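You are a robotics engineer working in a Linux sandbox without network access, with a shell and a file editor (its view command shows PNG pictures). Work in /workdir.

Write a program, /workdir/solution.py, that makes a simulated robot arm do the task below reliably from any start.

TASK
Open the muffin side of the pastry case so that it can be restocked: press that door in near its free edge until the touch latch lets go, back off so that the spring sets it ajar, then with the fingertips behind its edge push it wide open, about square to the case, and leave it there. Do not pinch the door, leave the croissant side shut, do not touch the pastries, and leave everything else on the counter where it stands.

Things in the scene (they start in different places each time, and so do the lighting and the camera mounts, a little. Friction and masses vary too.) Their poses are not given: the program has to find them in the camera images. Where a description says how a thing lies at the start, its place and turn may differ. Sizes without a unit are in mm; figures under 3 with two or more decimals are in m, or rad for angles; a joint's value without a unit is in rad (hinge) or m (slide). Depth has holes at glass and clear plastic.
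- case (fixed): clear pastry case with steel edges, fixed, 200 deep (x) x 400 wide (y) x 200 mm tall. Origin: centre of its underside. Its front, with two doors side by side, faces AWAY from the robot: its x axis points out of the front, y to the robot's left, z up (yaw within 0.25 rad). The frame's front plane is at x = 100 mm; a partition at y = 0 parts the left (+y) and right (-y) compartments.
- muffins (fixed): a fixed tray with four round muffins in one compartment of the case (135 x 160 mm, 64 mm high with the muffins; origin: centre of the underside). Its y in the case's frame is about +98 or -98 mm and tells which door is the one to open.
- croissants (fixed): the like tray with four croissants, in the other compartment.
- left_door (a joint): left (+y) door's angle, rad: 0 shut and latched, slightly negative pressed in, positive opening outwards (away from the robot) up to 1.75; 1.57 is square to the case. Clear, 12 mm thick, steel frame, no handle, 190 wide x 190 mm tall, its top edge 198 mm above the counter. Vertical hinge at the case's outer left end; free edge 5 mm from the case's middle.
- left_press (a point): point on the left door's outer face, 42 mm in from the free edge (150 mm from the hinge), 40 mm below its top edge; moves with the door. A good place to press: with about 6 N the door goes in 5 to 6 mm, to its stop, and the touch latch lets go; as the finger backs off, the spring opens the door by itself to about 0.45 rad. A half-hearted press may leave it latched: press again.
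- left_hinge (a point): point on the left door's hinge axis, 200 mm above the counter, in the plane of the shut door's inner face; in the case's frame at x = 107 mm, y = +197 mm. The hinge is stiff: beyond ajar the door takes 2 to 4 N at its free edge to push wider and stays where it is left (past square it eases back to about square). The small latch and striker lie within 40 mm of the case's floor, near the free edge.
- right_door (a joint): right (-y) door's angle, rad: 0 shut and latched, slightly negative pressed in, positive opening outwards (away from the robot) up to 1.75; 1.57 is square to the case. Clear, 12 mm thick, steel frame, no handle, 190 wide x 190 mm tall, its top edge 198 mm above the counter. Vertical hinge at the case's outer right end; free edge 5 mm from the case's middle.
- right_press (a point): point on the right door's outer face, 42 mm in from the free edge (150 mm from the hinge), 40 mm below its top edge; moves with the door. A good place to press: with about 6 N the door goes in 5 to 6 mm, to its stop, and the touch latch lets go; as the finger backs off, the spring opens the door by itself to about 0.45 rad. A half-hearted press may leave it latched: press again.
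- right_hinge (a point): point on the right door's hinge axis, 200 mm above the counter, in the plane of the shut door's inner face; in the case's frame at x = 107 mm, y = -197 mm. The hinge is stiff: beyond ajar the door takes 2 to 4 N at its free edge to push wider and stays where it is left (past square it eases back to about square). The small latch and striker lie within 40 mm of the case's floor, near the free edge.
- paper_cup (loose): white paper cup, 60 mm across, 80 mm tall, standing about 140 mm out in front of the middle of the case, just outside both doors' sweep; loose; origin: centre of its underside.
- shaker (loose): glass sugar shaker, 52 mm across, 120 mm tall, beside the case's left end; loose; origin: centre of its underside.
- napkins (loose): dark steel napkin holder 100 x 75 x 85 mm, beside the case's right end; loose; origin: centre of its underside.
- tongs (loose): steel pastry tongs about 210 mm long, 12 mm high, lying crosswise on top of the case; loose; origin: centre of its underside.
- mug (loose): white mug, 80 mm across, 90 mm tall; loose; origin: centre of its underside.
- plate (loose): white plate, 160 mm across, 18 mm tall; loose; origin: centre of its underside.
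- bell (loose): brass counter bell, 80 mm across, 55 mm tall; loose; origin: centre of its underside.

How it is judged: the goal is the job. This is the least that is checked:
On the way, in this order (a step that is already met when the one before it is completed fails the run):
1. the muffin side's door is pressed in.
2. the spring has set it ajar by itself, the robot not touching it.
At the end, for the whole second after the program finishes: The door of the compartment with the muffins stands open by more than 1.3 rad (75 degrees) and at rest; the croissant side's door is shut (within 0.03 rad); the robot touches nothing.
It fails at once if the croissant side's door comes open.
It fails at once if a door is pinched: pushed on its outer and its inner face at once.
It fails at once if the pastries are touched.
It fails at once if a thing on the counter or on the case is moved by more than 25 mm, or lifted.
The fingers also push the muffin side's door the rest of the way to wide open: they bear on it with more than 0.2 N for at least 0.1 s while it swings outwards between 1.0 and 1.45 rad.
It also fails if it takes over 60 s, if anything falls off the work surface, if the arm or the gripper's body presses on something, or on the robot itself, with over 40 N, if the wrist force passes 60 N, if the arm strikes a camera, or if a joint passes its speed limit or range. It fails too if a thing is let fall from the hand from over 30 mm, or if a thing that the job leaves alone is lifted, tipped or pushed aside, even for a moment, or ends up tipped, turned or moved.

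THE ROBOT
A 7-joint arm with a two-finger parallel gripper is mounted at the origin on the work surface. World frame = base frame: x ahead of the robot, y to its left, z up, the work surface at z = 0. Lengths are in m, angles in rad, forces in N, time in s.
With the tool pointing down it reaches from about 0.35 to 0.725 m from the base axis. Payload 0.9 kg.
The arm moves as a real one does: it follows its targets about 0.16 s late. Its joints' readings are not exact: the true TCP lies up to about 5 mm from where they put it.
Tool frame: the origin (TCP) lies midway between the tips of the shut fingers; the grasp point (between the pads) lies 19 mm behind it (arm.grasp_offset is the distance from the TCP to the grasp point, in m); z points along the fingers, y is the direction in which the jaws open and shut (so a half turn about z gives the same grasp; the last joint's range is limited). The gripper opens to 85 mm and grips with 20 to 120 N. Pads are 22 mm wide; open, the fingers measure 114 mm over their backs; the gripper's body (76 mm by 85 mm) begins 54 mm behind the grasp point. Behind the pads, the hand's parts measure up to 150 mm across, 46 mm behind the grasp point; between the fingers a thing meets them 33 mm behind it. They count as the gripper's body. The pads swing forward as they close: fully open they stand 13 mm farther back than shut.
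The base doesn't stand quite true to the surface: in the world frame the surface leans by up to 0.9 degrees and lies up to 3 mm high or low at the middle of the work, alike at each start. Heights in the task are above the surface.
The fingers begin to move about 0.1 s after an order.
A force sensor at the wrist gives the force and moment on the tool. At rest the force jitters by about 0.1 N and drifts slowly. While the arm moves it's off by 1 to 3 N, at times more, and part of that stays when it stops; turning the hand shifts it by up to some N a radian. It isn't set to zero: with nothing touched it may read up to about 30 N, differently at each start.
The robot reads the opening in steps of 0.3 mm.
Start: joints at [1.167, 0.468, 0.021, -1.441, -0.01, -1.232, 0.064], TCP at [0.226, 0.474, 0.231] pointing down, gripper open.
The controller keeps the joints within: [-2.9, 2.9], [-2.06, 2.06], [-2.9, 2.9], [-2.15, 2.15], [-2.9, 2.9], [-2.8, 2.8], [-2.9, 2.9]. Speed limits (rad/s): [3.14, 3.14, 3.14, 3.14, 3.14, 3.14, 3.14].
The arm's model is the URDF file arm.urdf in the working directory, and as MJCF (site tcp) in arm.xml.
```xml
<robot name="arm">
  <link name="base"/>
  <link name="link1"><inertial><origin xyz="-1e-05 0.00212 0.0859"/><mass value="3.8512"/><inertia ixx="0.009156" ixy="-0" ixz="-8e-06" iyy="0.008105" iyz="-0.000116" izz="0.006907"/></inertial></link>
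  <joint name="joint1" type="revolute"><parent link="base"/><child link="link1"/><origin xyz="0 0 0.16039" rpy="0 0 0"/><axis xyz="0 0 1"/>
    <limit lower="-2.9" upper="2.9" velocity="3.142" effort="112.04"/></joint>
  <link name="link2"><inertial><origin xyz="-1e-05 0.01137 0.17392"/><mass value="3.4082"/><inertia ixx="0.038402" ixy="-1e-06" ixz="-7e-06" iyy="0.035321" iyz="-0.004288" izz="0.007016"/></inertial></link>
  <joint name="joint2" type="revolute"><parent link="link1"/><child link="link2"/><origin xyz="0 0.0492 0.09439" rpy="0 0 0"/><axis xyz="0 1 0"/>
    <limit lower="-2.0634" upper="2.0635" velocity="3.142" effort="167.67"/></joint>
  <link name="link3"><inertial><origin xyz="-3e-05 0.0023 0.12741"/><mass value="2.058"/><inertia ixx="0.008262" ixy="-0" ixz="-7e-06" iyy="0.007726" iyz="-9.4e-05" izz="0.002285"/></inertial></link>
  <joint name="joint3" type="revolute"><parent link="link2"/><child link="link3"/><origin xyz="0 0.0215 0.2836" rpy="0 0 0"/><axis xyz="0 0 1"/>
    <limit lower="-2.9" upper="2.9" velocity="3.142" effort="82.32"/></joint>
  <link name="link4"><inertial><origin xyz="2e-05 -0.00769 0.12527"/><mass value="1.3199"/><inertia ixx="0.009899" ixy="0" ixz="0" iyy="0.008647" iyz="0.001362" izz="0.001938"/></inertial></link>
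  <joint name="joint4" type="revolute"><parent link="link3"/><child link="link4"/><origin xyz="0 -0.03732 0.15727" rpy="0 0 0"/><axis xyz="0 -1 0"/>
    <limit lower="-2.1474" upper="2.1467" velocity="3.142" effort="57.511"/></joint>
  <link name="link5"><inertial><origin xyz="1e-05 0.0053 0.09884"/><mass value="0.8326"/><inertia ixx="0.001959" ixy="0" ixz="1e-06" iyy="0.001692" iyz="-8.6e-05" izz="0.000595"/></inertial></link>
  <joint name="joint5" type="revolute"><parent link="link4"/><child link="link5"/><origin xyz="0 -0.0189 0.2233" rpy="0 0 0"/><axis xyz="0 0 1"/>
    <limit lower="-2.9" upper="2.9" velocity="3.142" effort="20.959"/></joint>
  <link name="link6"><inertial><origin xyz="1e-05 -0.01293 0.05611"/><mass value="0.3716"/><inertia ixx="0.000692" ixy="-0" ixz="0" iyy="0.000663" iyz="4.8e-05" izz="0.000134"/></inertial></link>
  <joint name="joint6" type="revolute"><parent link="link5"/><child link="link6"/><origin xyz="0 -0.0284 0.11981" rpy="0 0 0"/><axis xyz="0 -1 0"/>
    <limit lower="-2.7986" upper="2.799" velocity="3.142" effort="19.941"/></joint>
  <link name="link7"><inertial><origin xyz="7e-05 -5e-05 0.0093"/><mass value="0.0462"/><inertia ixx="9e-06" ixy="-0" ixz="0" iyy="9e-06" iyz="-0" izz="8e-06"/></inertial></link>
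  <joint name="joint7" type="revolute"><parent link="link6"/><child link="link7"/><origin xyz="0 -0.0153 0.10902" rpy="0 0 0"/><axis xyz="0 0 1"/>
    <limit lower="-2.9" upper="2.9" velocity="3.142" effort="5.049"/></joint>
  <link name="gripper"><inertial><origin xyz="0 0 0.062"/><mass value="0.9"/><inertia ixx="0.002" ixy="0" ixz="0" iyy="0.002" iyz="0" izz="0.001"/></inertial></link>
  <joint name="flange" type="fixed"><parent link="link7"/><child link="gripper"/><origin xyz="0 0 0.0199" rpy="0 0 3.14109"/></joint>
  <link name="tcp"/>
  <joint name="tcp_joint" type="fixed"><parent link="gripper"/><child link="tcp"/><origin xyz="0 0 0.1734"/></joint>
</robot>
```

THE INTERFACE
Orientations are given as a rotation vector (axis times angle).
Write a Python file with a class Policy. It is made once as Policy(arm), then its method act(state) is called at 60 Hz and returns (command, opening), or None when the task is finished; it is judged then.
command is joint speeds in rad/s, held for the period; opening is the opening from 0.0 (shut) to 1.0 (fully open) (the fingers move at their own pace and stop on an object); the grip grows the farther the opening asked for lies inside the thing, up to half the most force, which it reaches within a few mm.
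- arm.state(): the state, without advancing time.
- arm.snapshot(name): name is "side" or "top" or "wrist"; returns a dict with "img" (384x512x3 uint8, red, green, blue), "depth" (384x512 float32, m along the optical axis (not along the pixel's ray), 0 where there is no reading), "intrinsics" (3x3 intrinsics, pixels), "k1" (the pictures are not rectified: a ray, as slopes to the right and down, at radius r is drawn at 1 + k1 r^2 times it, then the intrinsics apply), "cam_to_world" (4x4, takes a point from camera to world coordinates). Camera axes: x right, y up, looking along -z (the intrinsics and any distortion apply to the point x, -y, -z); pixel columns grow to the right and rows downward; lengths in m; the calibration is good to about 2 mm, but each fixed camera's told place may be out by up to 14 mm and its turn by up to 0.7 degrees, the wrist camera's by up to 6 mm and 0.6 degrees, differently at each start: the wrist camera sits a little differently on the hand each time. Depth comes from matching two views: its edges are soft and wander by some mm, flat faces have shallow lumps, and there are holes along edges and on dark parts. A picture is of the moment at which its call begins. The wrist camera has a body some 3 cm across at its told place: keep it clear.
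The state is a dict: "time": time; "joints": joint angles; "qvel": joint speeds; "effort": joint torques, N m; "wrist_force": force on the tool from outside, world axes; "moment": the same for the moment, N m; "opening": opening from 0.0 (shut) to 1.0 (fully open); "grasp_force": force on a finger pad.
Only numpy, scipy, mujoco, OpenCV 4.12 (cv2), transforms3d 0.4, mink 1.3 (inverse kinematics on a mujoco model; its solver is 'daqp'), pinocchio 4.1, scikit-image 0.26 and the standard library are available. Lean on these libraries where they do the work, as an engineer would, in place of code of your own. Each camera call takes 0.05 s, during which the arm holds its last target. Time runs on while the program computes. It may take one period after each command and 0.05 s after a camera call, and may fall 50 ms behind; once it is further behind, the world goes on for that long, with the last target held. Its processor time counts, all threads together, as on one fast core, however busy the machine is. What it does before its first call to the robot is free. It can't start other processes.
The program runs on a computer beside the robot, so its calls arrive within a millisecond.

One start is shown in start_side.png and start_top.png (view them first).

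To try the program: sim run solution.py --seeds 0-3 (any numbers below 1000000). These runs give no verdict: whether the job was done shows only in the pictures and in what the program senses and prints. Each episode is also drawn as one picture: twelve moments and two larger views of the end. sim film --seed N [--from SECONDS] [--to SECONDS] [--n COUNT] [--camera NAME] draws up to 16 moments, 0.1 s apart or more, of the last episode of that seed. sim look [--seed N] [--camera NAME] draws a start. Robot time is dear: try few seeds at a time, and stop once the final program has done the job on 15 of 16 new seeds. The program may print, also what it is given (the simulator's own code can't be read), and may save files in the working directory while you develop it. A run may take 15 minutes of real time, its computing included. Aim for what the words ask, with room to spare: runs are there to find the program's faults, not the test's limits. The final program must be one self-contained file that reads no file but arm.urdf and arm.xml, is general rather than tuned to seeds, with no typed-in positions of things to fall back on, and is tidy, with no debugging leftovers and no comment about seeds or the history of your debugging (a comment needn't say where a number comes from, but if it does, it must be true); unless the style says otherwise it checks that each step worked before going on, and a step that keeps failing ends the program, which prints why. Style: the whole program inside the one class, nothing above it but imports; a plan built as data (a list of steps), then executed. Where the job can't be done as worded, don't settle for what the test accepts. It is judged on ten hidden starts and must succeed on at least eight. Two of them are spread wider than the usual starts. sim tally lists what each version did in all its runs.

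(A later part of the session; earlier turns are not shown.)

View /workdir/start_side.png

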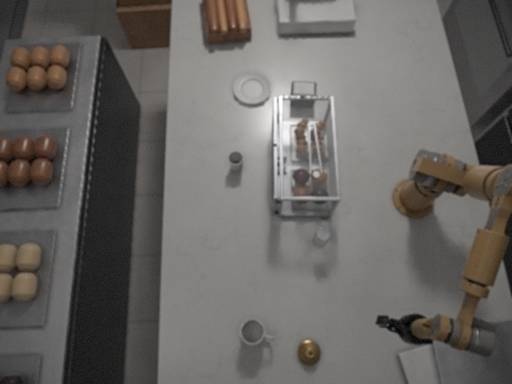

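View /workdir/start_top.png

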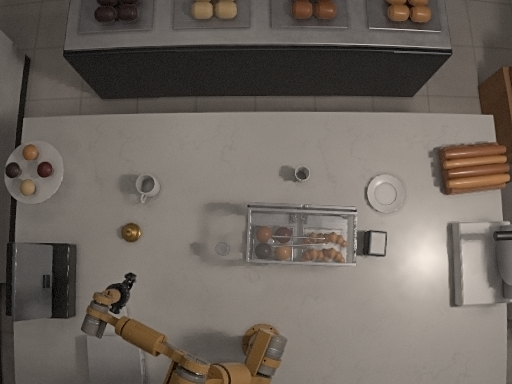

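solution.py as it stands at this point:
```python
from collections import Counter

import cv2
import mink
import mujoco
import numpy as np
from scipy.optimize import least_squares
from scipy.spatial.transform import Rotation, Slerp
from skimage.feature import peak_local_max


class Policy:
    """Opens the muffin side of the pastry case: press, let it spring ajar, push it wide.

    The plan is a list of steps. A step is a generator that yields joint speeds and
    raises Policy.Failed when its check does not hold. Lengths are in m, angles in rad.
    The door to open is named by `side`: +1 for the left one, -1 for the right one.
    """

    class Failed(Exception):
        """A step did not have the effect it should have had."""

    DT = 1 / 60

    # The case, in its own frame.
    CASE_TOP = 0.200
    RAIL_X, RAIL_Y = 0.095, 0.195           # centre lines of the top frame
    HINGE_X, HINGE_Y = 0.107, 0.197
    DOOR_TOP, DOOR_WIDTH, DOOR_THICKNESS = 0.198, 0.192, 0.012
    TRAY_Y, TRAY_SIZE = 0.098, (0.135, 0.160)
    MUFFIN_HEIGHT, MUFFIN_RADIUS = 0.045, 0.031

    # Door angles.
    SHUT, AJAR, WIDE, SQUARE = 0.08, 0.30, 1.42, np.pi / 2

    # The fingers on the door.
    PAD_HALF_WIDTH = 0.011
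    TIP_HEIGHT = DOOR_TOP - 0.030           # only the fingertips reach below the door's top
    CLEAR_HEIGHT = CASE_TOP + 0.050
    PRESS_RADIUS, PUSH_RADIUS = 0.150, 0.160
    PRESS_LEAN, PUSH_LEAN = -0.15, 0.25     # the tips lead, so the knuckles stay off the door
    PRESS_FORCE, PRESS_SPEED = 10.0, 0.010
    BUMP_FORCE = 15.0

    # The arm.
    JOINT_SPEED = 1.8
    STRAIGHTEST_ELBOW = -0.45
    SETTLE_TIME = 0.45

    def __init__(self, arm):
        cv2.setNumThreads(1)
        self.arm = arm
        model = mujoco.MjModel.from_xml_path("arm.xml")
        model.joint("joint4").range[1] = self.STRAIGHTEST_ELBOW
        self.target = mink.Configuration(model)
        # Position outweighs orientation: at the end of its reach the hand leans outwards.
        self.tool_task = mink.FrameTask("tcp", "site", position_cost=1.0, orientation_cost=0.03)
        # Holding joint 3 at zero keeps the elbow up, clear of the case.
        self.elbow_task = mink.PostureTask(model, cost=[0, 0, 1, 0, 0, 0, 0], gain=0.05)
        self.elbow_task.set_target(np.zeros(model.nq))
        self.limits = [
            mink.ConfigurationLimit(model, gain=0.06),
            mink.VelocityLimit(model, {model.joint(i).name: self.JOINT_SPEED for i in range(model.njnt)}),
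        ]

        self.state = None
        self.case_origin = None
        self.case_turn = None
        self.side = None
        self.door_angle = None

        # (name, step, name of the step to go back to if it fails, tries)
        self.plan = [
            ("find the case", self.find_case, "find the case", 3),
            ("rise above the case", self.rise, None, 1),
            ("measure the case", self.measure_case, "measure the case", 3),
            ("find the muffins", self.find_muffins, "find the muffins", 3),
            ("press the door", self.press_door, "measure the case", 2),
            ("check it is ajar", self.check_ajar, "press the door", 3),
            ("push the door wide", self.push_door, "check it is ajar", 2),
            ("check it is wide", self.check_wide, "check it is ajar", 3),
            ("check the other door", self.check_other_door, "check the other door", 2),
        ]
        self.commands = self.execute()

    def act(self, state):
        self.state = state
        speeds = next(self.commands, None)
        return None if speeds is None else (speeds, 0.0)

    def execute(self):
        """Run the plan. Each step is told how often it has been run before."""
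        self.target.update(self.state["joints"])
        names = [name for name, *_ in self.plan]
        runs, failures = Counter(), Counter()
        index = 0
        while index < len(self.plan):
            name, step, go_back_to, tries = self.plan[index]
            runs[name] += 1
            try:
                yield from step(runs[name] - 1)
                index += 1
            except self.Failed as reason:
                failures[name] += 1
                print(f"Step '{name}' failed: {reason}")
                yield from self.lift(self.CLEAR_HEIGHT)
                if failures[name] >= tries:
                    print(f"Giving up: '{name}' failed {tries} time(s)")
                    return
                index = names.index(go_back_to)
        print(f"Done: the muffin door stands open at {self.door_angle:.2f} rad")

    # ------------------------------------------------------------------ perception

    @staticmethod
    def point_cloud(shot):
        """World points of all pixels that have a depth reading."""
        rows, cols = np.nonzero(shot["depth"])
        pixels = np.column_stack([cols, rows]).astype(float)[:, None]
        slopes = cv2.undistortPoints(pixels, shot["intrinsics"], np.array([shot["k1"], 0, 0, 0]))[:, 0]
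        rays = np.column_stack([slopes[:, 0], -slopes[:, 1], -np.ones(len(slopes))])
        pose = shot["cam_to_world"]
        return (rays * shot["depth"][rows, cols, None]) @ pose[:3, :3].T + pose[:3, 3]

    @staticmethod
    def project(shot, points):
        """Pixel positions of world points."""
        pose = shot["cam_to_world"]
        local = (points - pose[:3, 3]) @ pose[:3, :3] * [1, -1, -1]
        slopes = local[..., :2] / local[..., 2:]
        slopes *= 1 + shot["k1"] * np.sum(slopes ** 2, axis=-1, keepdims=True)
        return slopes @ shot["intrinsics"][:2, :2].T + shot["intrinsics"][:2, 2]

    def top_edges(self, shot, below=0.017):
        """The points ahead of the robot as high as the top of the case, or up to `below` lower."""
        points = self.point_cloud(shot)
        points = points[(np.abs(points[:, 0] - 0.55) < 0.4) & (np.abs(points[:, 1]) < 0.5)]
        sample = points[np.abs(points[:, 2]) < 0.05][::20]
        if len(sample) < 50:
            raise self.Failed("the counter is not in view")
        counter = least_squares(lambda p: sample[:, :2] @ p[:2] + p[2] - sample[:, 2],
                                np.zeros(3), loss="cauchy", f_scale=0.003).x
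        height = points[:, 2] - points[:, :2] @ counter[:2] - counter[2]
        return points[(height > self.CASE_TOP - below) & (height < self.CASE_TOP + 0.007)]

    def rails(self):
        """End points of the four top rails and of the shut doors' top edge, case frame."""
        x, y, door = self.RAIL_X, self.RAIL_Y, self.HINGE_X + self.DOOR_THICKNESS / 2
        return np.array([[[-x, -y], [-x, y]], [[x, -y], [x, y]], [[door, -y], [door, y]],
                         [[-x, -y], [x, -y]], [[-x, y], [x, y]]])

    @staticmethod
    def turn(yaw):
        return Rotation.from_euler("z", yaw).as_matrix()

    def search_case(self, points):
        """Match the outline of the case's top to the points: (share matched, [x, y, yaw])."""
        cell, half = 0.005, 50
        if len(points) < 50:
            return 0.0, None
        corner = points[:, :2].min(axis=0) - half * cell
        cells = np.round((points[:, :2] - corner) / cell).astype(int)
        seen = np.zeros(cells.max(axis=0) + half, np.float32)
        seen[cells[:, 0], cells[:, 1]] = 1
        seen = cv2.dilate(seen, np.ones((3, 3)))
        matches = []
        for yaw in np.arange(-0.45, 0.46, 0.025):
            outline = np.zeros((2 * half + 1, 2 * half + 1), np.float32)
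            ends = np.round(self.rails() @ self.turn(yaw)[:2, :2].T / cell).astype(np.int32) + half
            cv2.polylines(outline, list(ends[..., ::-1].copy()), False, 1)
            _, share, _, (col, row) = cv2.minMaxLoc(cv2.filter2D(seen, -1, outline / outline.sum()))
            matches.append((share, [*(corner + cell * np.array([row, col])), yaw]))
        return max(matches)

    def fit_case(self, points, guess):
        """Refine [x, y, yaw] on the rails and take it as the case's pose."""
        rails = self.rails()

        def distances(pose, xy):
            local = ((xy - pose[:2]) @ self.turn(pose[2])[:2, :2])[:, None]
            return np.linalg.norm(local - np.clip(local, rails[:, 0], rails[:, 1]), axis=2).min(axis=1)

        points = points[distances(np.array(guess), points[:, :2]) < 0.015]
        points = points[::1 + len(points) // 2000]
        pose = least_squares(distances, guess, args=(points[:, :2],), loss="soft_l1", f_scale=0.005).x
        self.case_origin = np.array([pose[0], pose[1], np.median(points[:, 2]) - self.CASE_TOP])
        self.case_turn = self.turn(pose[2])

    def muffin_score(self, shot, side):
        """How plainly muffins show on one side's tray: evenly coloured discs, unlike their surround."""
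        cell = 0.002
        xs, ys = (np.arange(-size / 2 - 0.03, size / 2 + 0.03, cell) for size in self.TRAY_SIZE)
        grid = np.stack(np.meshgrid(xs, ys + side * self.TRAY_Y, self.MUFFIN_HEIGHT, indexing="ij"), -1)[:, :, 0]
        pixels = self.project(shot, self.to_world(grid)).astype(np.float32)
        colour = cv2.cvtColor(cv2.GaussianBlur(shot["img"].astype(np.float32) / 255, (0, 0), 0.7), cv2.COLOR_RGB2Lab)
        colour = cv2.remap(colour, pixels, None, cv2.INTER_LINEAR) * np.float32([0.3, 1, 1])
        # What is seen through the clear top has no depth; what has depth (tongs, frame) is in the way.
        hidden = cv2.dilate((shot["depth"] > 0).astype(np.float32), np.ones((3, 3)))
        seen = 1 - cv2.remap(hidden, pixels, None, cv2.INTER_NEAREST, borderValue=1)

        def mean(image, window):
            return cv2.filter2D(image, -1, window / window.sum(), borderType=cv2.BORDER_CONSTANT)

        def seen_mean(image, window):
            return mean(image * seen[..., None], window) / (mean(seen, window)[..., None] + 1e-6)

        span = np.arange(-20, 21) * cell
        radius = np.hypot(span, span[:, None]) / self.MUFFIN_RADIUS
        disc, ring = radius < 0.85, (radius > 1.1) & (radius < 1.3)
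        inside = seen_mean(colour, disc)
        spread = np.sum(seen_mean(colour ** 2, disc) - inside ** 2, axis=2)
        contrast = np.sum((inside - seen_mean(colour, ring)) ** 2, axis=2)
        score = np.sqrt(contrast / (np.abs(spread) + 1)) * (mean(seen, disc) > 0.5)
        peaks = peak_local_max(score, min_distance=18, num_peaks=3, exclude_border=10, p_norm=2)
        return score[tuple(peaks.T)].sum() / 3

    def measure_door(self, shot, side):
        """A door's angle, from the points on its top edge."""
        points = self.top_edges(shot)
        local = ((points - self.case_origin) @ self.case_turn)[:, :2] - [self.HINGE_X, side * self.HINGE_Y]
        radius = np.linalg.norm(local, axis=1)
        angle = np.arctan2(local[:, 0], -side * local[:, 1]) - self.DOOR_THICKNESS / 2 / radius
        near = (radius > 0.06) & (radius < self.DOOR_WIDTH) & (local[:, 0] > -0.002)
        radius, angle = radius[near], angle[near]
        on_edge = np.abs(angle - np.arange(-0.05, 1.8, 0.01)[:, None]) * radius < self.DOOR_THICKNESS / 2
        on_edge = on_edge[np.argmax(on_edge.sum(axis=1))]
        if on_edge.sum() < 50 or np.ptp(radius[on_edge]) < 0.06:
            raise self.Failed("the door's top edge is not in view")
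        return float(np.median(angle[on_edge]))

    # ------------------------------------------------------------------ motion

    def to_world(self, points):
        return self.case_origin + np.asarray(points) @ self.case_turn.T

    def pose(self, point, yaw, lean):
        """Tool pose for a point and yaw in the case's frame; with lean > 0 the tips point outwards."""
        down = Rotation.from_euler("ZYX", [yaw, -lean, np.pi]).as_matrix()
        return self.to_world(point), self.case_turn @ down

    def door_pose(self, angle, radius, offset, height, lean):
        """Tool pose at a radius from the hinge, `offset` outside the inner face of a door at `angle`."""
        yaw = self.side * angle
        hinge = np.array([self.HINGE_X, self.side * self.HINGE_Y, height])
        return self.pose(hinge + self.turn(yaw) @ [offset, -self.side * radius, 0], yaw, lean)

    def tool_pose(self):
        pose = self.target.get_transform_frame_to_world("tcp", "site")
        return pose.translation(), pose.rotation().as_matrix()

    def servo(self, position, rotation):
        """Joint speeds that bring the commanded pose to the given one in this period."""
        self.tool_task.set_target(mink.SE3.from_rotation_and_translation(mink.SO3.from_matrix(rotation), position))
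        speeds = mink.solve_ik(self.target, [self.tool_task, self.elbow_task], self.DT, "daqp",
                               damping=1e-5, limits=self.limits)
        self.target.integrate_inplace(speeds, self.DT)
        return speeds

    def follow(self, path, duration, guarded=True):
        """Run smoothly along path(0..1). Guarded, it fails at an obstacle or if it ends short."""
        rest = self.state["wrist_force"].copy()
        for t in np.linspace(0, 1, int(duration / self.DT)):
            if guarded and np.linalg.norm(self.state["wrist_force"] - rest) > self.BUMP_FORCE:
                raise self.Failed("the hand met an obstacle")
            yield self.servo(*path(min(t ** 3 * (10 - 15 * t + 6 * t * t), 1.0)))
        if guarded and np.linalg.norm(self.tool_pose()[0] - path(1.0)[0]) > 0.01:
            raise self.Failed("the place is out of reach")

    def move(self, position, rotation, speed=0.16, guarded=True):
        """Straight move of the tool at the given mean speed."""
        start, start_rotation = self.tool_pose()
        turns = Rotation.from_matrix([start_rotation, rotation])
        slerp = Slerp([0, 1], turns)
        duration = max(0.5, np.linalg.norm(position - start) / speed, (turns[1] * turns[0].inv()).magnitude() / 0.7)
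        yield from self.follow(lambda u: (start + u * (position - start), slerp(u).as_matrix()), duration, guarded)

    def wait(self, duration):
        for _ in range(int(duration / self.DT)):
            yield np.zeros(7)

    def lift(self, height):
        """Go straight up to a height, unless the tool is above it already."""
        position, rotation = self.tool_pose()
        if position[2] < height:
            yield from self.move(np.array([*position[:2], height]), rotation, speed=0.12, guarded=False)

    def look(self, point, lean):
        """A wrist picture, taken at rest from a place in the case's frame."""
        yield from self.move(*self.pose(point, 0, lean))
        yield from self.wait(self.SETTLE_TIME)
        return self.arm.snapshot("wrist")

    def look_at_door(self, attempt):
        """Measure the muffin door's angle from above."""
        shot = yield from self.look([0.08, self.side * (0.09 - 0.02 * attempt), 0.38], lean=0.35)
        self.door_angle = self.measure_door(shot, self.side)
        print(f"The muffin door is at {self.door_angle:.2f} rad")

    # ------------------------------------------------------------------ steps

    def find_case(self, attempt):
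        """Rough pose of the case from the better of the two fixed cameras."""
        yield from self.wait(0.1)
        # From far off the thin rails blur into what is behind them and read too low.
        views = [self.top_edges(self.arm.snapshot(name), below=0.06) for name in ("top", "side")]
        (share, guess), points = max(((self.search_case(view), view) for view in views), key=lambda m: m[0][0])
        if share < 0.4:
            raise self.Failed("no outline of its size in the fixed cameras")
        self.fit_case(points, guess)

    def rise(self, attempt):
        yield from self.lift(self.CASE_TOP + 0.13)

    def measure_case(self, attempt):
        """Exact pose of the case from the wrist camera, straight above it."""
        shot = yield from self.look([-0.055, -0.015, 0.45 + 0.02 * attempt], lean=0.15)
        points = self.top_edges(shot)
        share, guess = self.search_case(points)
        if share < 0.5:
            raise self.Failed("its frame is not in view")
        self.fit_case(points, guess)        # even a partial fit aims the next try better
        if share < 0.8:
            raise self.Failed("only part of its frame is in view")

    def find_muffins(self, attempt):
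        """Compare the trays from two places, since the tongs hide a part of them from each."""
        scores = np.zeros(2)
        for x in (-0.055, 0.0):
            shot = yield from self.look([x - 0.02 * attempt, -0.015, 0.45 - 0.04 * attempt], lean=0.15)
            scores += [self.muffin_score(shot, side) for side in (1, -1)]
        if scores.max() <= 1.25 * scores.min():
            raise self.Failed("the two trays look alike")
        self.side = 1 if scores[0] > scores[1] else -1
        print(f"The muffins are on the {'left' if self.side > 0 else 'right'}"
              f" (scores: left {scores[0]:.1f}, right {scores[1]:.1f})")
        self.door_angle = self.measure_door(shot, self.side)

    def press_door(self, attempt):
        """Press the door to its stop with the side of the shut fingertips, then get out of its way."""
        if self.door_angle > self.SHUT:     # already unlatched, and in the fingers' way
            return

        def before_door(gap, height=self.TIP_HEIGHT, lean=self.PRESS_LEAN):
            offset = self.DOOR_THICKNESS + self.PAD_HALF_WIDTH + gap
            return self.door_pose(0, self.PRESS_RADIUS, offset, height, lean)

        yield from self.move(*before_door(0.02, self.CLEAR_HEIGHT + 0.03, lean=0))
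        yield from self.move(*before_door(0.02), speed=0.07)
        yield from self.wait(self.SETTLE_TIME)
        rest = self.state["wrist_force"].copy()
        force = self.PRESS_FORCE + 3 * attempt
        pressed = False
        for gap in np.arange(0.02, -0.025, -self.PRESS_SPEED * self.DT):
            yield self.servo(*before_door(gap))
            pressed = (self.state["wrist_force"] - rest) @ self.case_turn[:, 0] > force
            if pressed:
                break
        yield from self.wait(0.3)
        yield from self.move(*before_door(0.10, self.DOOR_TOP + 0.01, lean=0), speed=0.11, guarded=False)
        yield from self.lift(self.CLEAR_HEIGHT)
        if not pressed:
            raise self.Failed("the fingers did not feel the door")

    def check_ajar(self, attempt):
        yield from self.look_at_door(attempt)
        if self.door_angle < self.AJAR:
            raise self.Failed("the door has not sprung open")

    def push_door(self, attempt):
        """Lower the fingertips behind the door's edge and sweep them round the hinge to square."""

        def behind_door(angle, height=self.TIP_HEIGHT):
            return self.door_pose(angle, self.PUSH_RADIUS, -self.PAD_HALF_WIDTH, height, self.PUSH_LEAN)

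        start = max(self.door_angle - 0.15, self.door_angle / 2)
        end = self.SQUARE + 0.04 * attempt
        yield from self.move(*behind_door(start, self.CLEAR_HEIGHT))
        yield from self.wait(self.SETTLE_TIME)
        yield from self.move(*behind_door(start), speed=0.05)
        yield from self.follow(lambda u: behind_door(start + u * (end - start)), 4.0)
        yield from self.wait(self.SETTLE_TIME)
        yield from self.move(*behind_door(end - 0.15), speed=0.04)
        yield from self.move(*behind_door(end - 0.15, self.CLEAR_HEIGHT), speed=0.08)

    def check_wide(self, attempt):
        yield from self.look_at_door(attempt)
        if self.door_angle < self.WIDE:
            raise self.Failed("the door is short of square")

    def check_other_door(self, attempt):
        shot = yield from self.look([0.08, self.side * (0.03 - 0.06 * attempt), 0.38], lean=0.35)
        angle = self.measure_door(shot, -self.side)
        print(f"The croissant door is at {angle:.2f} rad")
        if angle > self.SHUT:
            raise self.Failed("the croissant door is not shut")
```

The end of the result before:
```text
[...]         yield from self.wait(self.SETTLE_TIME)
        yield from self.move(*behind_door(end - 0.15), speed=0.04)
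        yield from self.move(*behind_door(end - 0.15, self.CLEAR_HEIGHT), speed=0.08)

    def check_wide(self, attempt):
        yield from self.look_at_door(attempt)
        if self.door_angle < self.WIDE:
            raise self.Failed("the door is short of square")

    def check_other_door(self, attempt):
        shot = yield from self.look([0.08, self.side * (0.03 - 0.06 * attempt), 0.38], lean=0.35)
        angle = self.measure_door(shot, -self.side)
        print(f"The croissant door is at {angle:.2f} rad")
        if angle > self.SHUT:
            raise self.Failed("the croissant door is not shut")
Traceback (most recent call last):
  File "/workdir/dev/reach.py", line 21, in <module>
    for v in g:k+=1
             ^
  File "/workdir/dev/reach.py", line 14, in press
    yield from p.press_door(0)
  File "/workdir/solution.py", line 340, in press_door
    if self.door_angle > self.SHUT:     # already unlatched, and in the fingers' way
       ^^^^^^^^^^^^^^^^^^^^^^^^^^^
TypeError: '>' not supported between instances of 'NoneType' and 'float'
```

```bash
cd /workdir; python3 - <<'E'
s=open('solution.py').read()
def rep(a,b):
    global s
    assert s.count(a)==1,a
    s=s.replace(a,b)
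rep('''        if self.door_angle > self.SHUT:     # already unlatched, and in the fingers' way
            return
''','''        if self.door_angle is None or self.door_angle > self.SHUT:
            return                          # not known to be shut: the next step looks again
''')
rep('''        """Measure the muffin door's angle from above."""
''','''        """Measure the muffin door's angle from above; it stays unknown if that fails."""
        self.door_angle = None
''')
open('solution.py','w').write(s)
E
sed -i 's/p.side=side/p.side=side;p.door_angle=0/' dev/reach.py; python3 dev/reach.py | grep -E "press|push" | cut -c1-70 | tail -6; sim run solution.py --seeds 100-107
```

```text
   press  t=10.2 err=0.9mm tilt=0.31 lowtilt=0.25 v=0.77 acc=3.5 q3=0.
   push   t=9.1 err=1.4mm tilt=0.45 lowtilt=0.45 v=0.91 acc=3.1 q3=0.0
   press  t=10.2 err=0.9mm tilt=0.32 lowtilt=0.26 v=0.95 acc=4.1 q3=0.
   push   t=9.1 err=1.2mm tilt=0.42 lowtilt=0.40 v=0.88 acc=3.0 q3=0.0
   press  t=10.2 err=1.0mm tilt=0.35 lowtilt=0.28 v=0.89 acc=3.9 q3=0.
   push   t=9.1 err=1.4mm tilt=0.47 lowtilt=0.45 v=0.90 acc=3.0 q3=0.0
seed 100: ran (31.29 s, 0.96 s of it while the program computed)
  peaks (forces smoothed over 0.04 s; joint_speed as a share of its limit): {'wrist_N': 13.74, 'joint_speed': 0.49}
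  printed:
    The muffins are on the left (scores: left 9.0, right 2.6)
    The muffin door is at 0.45 rad
    The muffin door is at 1.53 rad
    The croissant door is at -0.00 rad
    Done: the muffin door stands open at 1.53 rad
seed 101: ran (31.89 s, 1.04 s of it while the program computed)
  peaks (forces smoothed over 0.04 s; joint_speed as a share of its limit): {'wrist_N': 14.09, 'joint_speed': 0.46}
  printed:
    The muffins are on the right (scores: left 3.7, right 9.0)
    The muffin door is at 0.44 rad
    The muffin door is at 1.54 rad
    The croissant door is at -0.00 rad
    Done: the muffin door stands open at 1.54 rad
seed 102: ran (32.03 s, 0.72 s of it while the program computed)
  peaks (forces smoothed over 0.04 s; joint_speed as a share of its limit): {'wrist_N': 14.2, 'joint_speed': 0.42}
  printed:
    The muffins are on the right (scores: left 3.9, right 10.4)
    The muffin door is at 0.43 rad
    The muffin door is at 1.53 rad
    The croissant door is at 0.01 rad
    Done: the muffin door stands open at 1.53 rad
seed 103: ran (31.15 s, 0.67 s of it while the program computed)
  peaks (forces smoothed over 0.04 s; joint_speed as a share of its limit): {'wrist_N': 14.11, 'joint_speed': 0.42}
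  printed:
    The muffins are on the left (scores: left 7.7, right 3.2)
    The muffin door is at 0.46 rad
    The muffin door is at 1.51 rad
    The croissant door is at 0.00 rad
    Done: the muffin door stands open at 1.51 rad
seed 104: ran (31.42 s, 0.54 s of it while the program computed)
  peaks (forces smoothed over 0.04 s; joint_speed as a share of its limit): {'wrist_N': 14.34, 'joint_speed': 0.45}
  printed:
    The muffins are on the left (scores: left 9.1, right 4.2)
    The muffin door is at 0.46 rad
    The muffin door is at 1.54 rad
    The croissant door is at -0.00 rad
    Done: the muffin door stands open at 1.54 rad
seed 105: ran (31.22 s, 0.72 s of it while the program computed)
  peaks (forces smoothed over 0.04 s; joint_speed as a share of its limit): {'wrist_N': 14.35, 'joint_speed': 0.41}
  printed:
    The muffins are on the right (scores: left 3.9, right 8.7)
    The muffin door is at 0.44 rad
    The muffin door is at 1.54 rad
    The croissant door is at -0.01 rad
    Done: the muffin door stands open at 1.54 rad
seed 106: ran (32.22 s, 1.21 s of it while the program computed)
  peaks (forces smoothed over 0.04 s; joint_speed as a share of its limit): {'wrist_N': 14.81, 'joint_speed': 0.45}
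  printed:
    The muffins are on the left (scores: left 7.4, right 3.5)
    The muffin door is at 0.46 rad
    The muffin door is at 1.54 rad
    The croissant door is at -0.00 rad
    Done: the muffin door stands open at 1.54 rad
seed 107: ran (31.22 s, 0.82 s of it while the program computed)
  peaks (forces smoothed over 0.04 s; joint_speed as a share of its limit): {'wrist_N': 13.9, 'joint_speed': 0.4}
  printed:
    The muffins are on the right (scores: left 2.7, right 9.1)
    The muffin door is at 0.44 rad
    The muffin door is at 1.54 rad
    The croissant door is at -0.00 rad
    Done: the muffin door stands open at 1.54 rad
seed 100 drawn, picture: /workdir/pics/film_22_100.png
seed 101 drawn, picture: /workdir/pics/film_22_101.png
seed 102 drawn, picture: /workdir/pics/film_22_102.png
seed 103 drawn, picture: /workdir/pics/film_22_103.png
seed 104 drawn, picture: /workdir/pics/film_22_104.png
seed 105 drawn, picture: /workdir/pics/film_22_105.png
seed 106 drawn, picture: /workdir/pics/film_22_106.png
seed 107 drawn, picture: /workdir/pics/film_22_107.png
8 run
```

```bash
cd /workdir; sim run solution.py --seeds 108-115 | grep -v drawn; python3 - <<'E'
import cv2,glob,numpy as np
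rows=[]
T=[]
for s in range(100,116):
    im=cv2.imread(glob.glob('pics/film_*_%d.png'%s)[0])
    a=cv2.resize(im[10:225,50:250],None,fx=1.1,fy=1.1)[:230,:220]; b=cv2.resize(im[460:675,950:1150],None,fx=1.1,fy=1.1)[:230,:220]
    w=cv2.resize(im[675:1125,:600],(440,330)); cv2.putText(w,str(s),(380,25),0,.8,(0,255,255),2)
    T.append(np.vstack([np.hstack([a,b]),w]))
for k in (0,1): cv2.imwrite('dev/e%d.png'%k,np.vstack([np.hstack(T[8*k:8*k+4]),np.hstack(T[8*k+4:8*k+8])]))
E
sim tally
```

View /workdir/dev/e0.png

View /workdir/dev/e1.png

```text
seed 108: ran (31.82 s, 1.09 s of it while the program computed)
  peaks (forces smoothed over 0.04 s; joint_speed as a share of its limit): {'wrist_N': 14.41, 'joint_speed': 0.44}
  printed:
    The muffins are on the right (scores: left 2.6, right 8.6)
    The muffin door is at 0.43 rad
    The muffin door is at 1.52 rad
    The croissant door is at 0.01 rad
    Done: the muffin door stands open at 1.52 rad
seed 109: ran (32.01 s, 1.19 s of it while the program computed)
  peaks (forces smoothed over 0.04 s; joint_speed as a share of its limit): {'wrist_N': 14.59, 'joint_speed': 0.49}
  printed:
    The muffins are on the left (scores: left 8.6, right 4.2)
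    The muffin door is at 0.44 rad
    The muffin door is at 1.49 rad
    The croissant door is at -0.01 rad
    Done: the muffin door stands open at 1.49 rad
seed 110: ran (31.54 s, 0.82 s of it while the program computed)
  peaks (forces smoothed over 0.04 s; joint_speed as a share of its limit): {'wrist_N': 14.76, 'joint_speed': 0.46}
  printed:
    The muffins are on the left (scores: left 9.2, right 3.8)
    The muffin door is at 0.47 rad
    The muffin door is at 1.53 rad
    The croissant door is at -0.00 rad
    Done: the muffin door stands open at 1.53 rad
seed 111: ran (32.57 s, 1.16 s of it while the program computed)
  peaks (forces smoothed over 0.04 s; joint_speed as a share of its limit): {'wrist_N': 13.6, 'joint_speed': 0.39}
  printed:
    The muffins are on the left (scores: left 7.4, right 3.0)
    The muffin door is at 0.46 rad
    The muffin door is at 1.53 rad
    The croissant door is at 0.00 rad
    Done: the muffin door stands open at 1.53 rad
seed 112: ran (31.33 s, 0.62 s of it while the program computed)
  peaks (forces smoothed over 0.04 s; joint_speed as a share of its limit): {'wrist_N': 14.41, 'joint_speed': 0.49}
  printed:
    The muffins are on the left (scores: left 7.0, right 2.1)
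    The muffin door is at 0.46 rad
    The muffin door is at 1.52 rad
    The croissant door is at -0.00 rad
    Done: the muffin door stands open at 1.52 rad
seed 113: ran (32.19 s, 0.66 s of it while the program computed)
  peaks (forces smoothed over 0.04 s; joint_speed as a share of its limit): {'wrist_N': 14.59, 'joint_speed': 0.45}
  printed:
    The muffins are on the right (scores: left 3.0, right 9.6)
    The muffin door is at 0.43 rad
    The muffin door is at 1.53 rad
    The croissant door is at -0.00 rad
    Done: the muffin door stands open at 1.53 rad
seed 114: ran (32.76 s, 1.14 s of it while the program computed)
  peaks (forces smoothed over 0.04 s; joint_speed as a share of its limit): {'wrist_N': 14.35, 'joint_speed': 0.41}
  printed:
    The muffins are on the left (scores: left 7.2, right 2.7)
    The muffin door is at 0.47 rad
    The muffin door is at 1.54 rad
    The croissant door is at 0.01 rad
    Done: the muffin door stands open at 1.54 rad
seed 115: ran (32.26 s, 1.14 s of it while the program computed)
  peaks (forces smoothed over 0.04 s; joint_speed as a share of its limit): {'wrist_N': 14.79, 'joint_speed': 0.44}
  printed:
    The muffins are on the right (scores: left 3.7, right 7.4)
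    The muffin door is at 0.43 rad
    The muffin door is at 1.52 rad
    The croissant door is at 0.01 rad
    Done: the muffin door stands open at 1.52 rad
8 run
version 1, dev/cap.py: 2 runs, on seeds 0-1; peak wrist force 0 N, highest fall 0 mm, largest shift of a thing to be left alone 0 mm
version 2, dev/cap2.py: 3 runs, on seeds 0-2; peak wrist force 1 N, highest fall 0 mm, largest shift of a thing to be left alone 0 mm
version 3, dev/logged.py: 2 runs, on seeds 0-1; peak wrist force 14 N, highest fall 0 mm, largest shift of a thing to be left alone 0 mm
version 4, dev/logged.py: 6 runs, on seeds 2-7; peak wrist force 15 N, highest fall 0 mm, largest shift of a thing to be left alone 0 mm
version 5, dev/fault.py: 1 runs, on seeds 8; peak wrist force 15 N, highest fall 0 mm, largest shift of a thing to be left alone 0 mm
version 6, solution.py as it stands: 16 runs, on seeds 100-115; peak wrist force 15 N, highest fall 0 mm, largest shift of a thing to be left alone 0 mm
```

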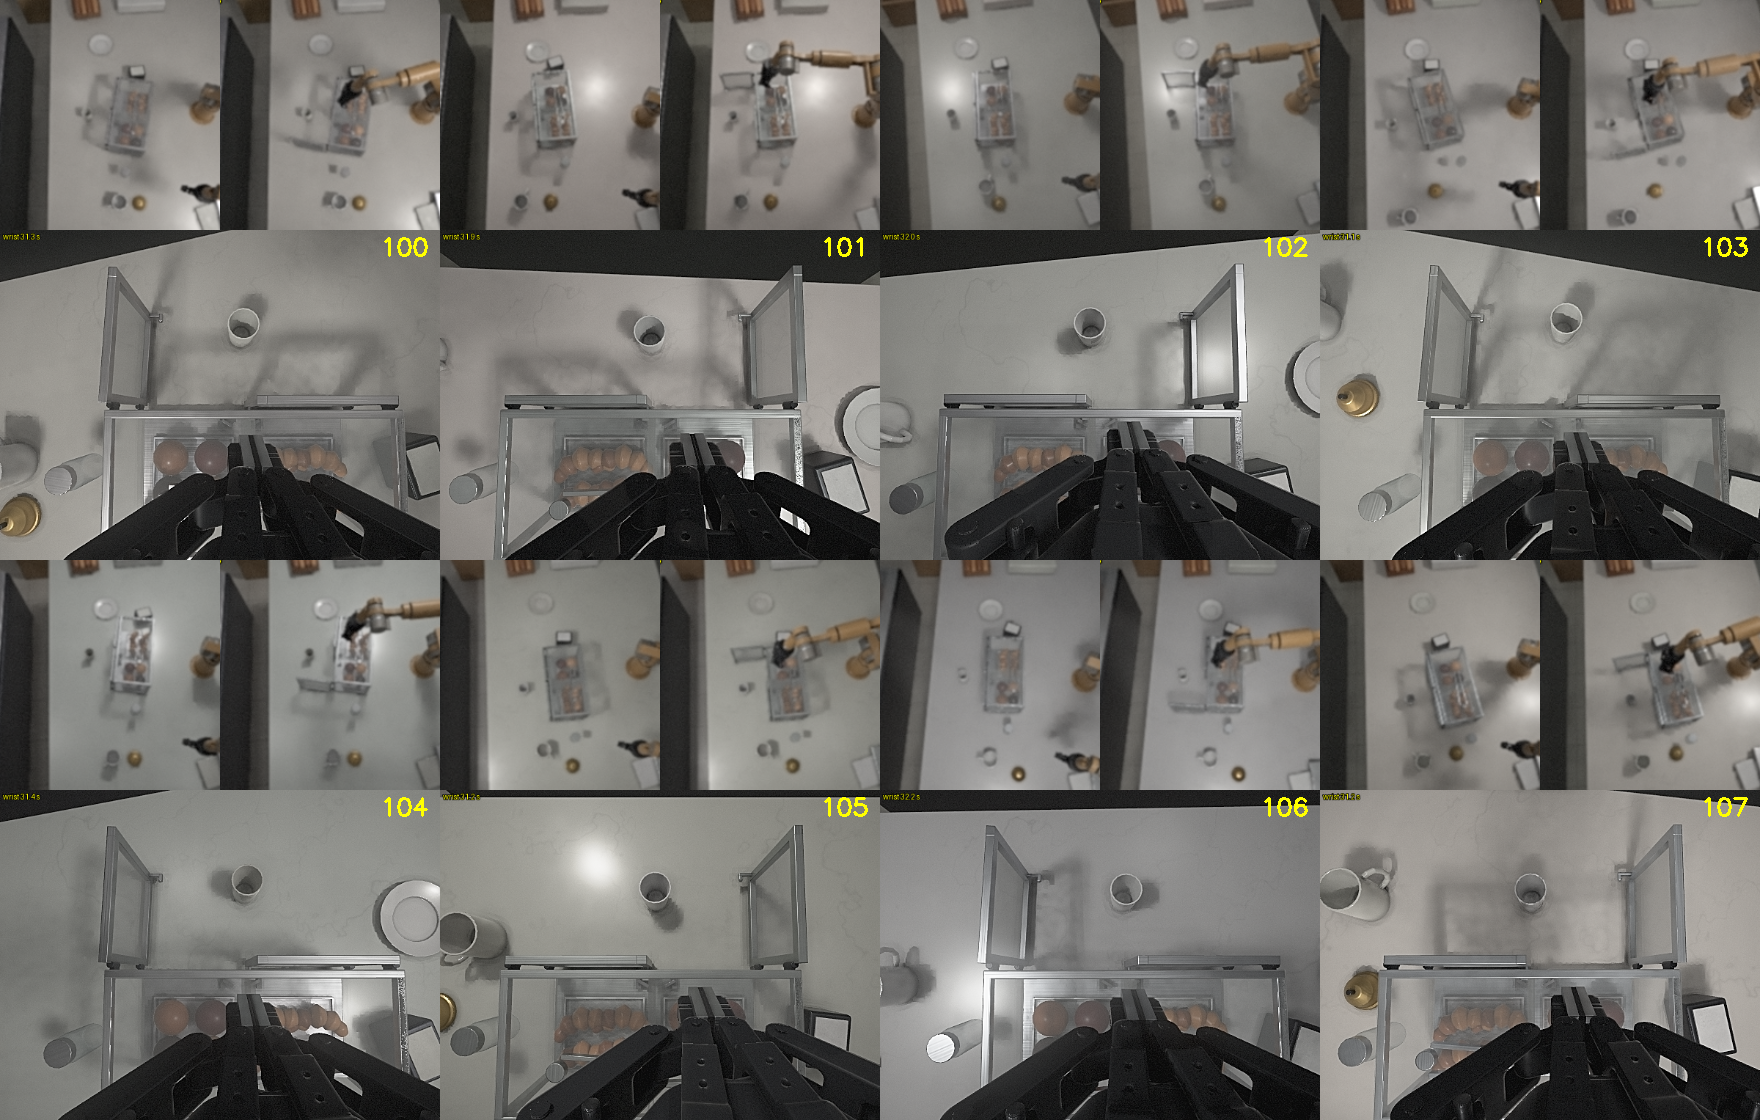

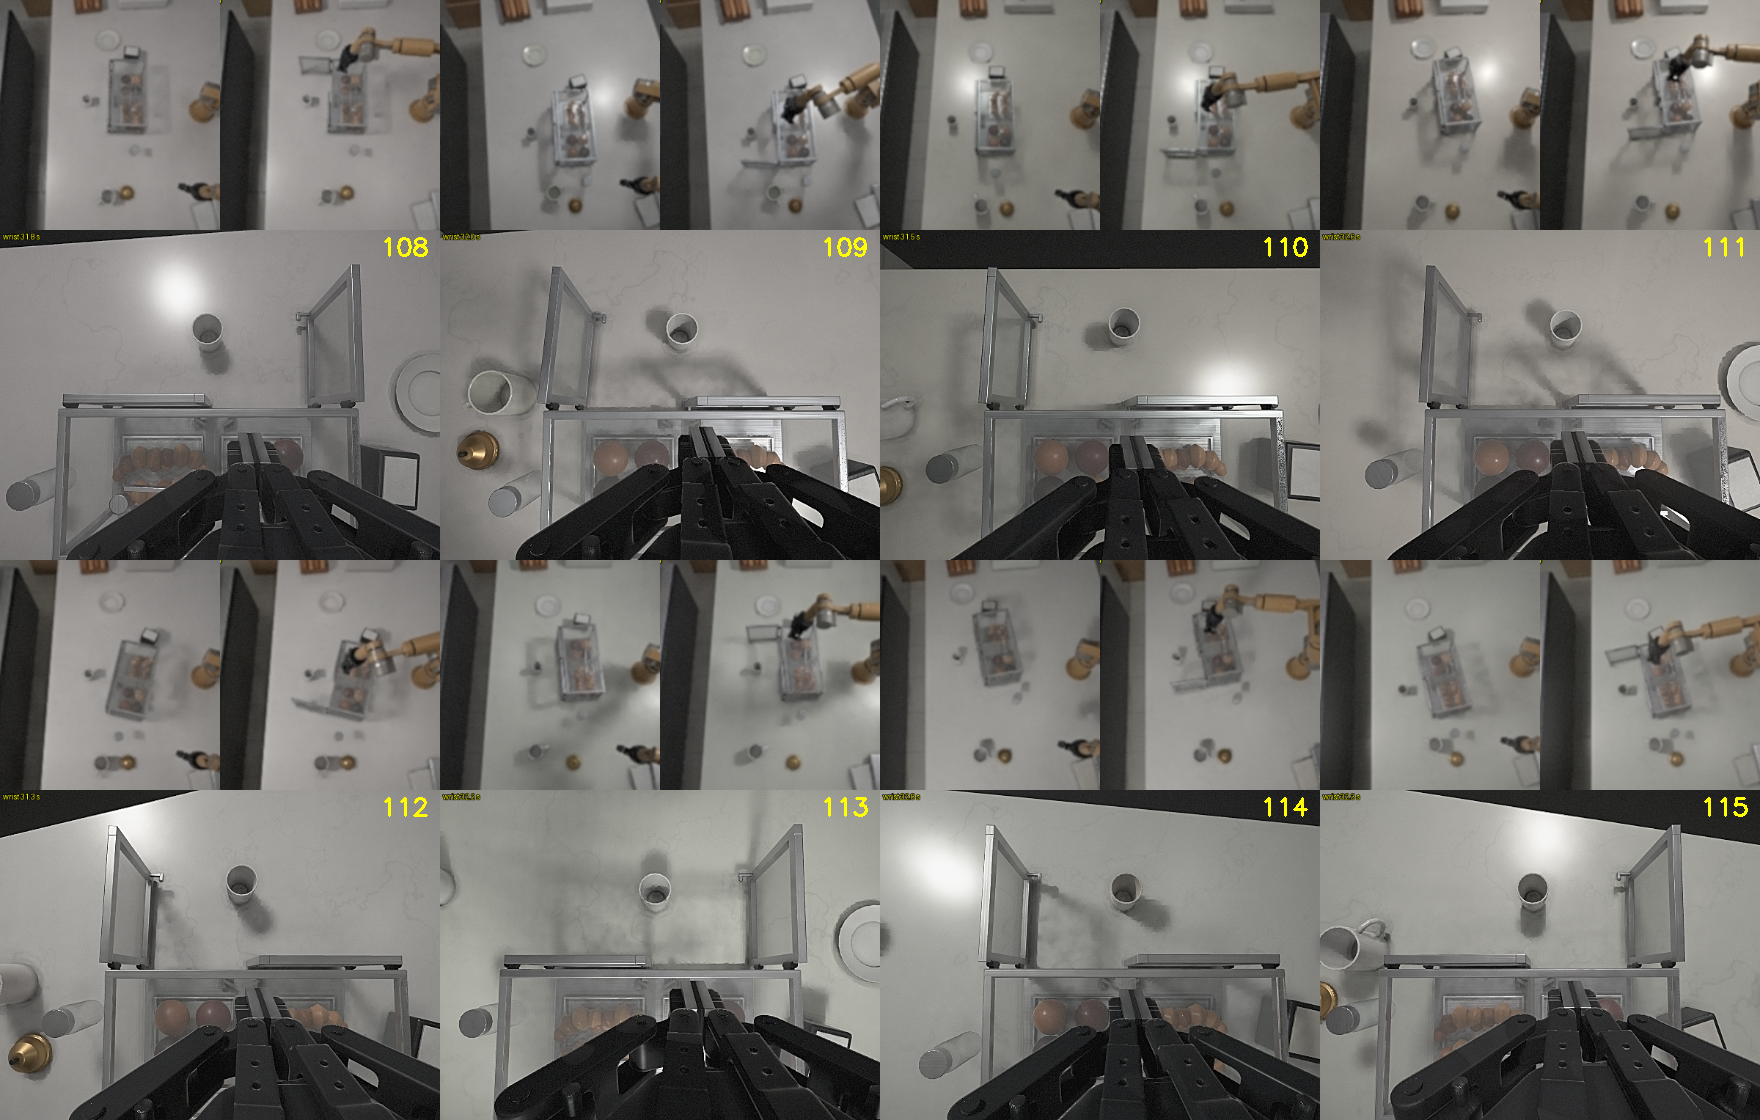

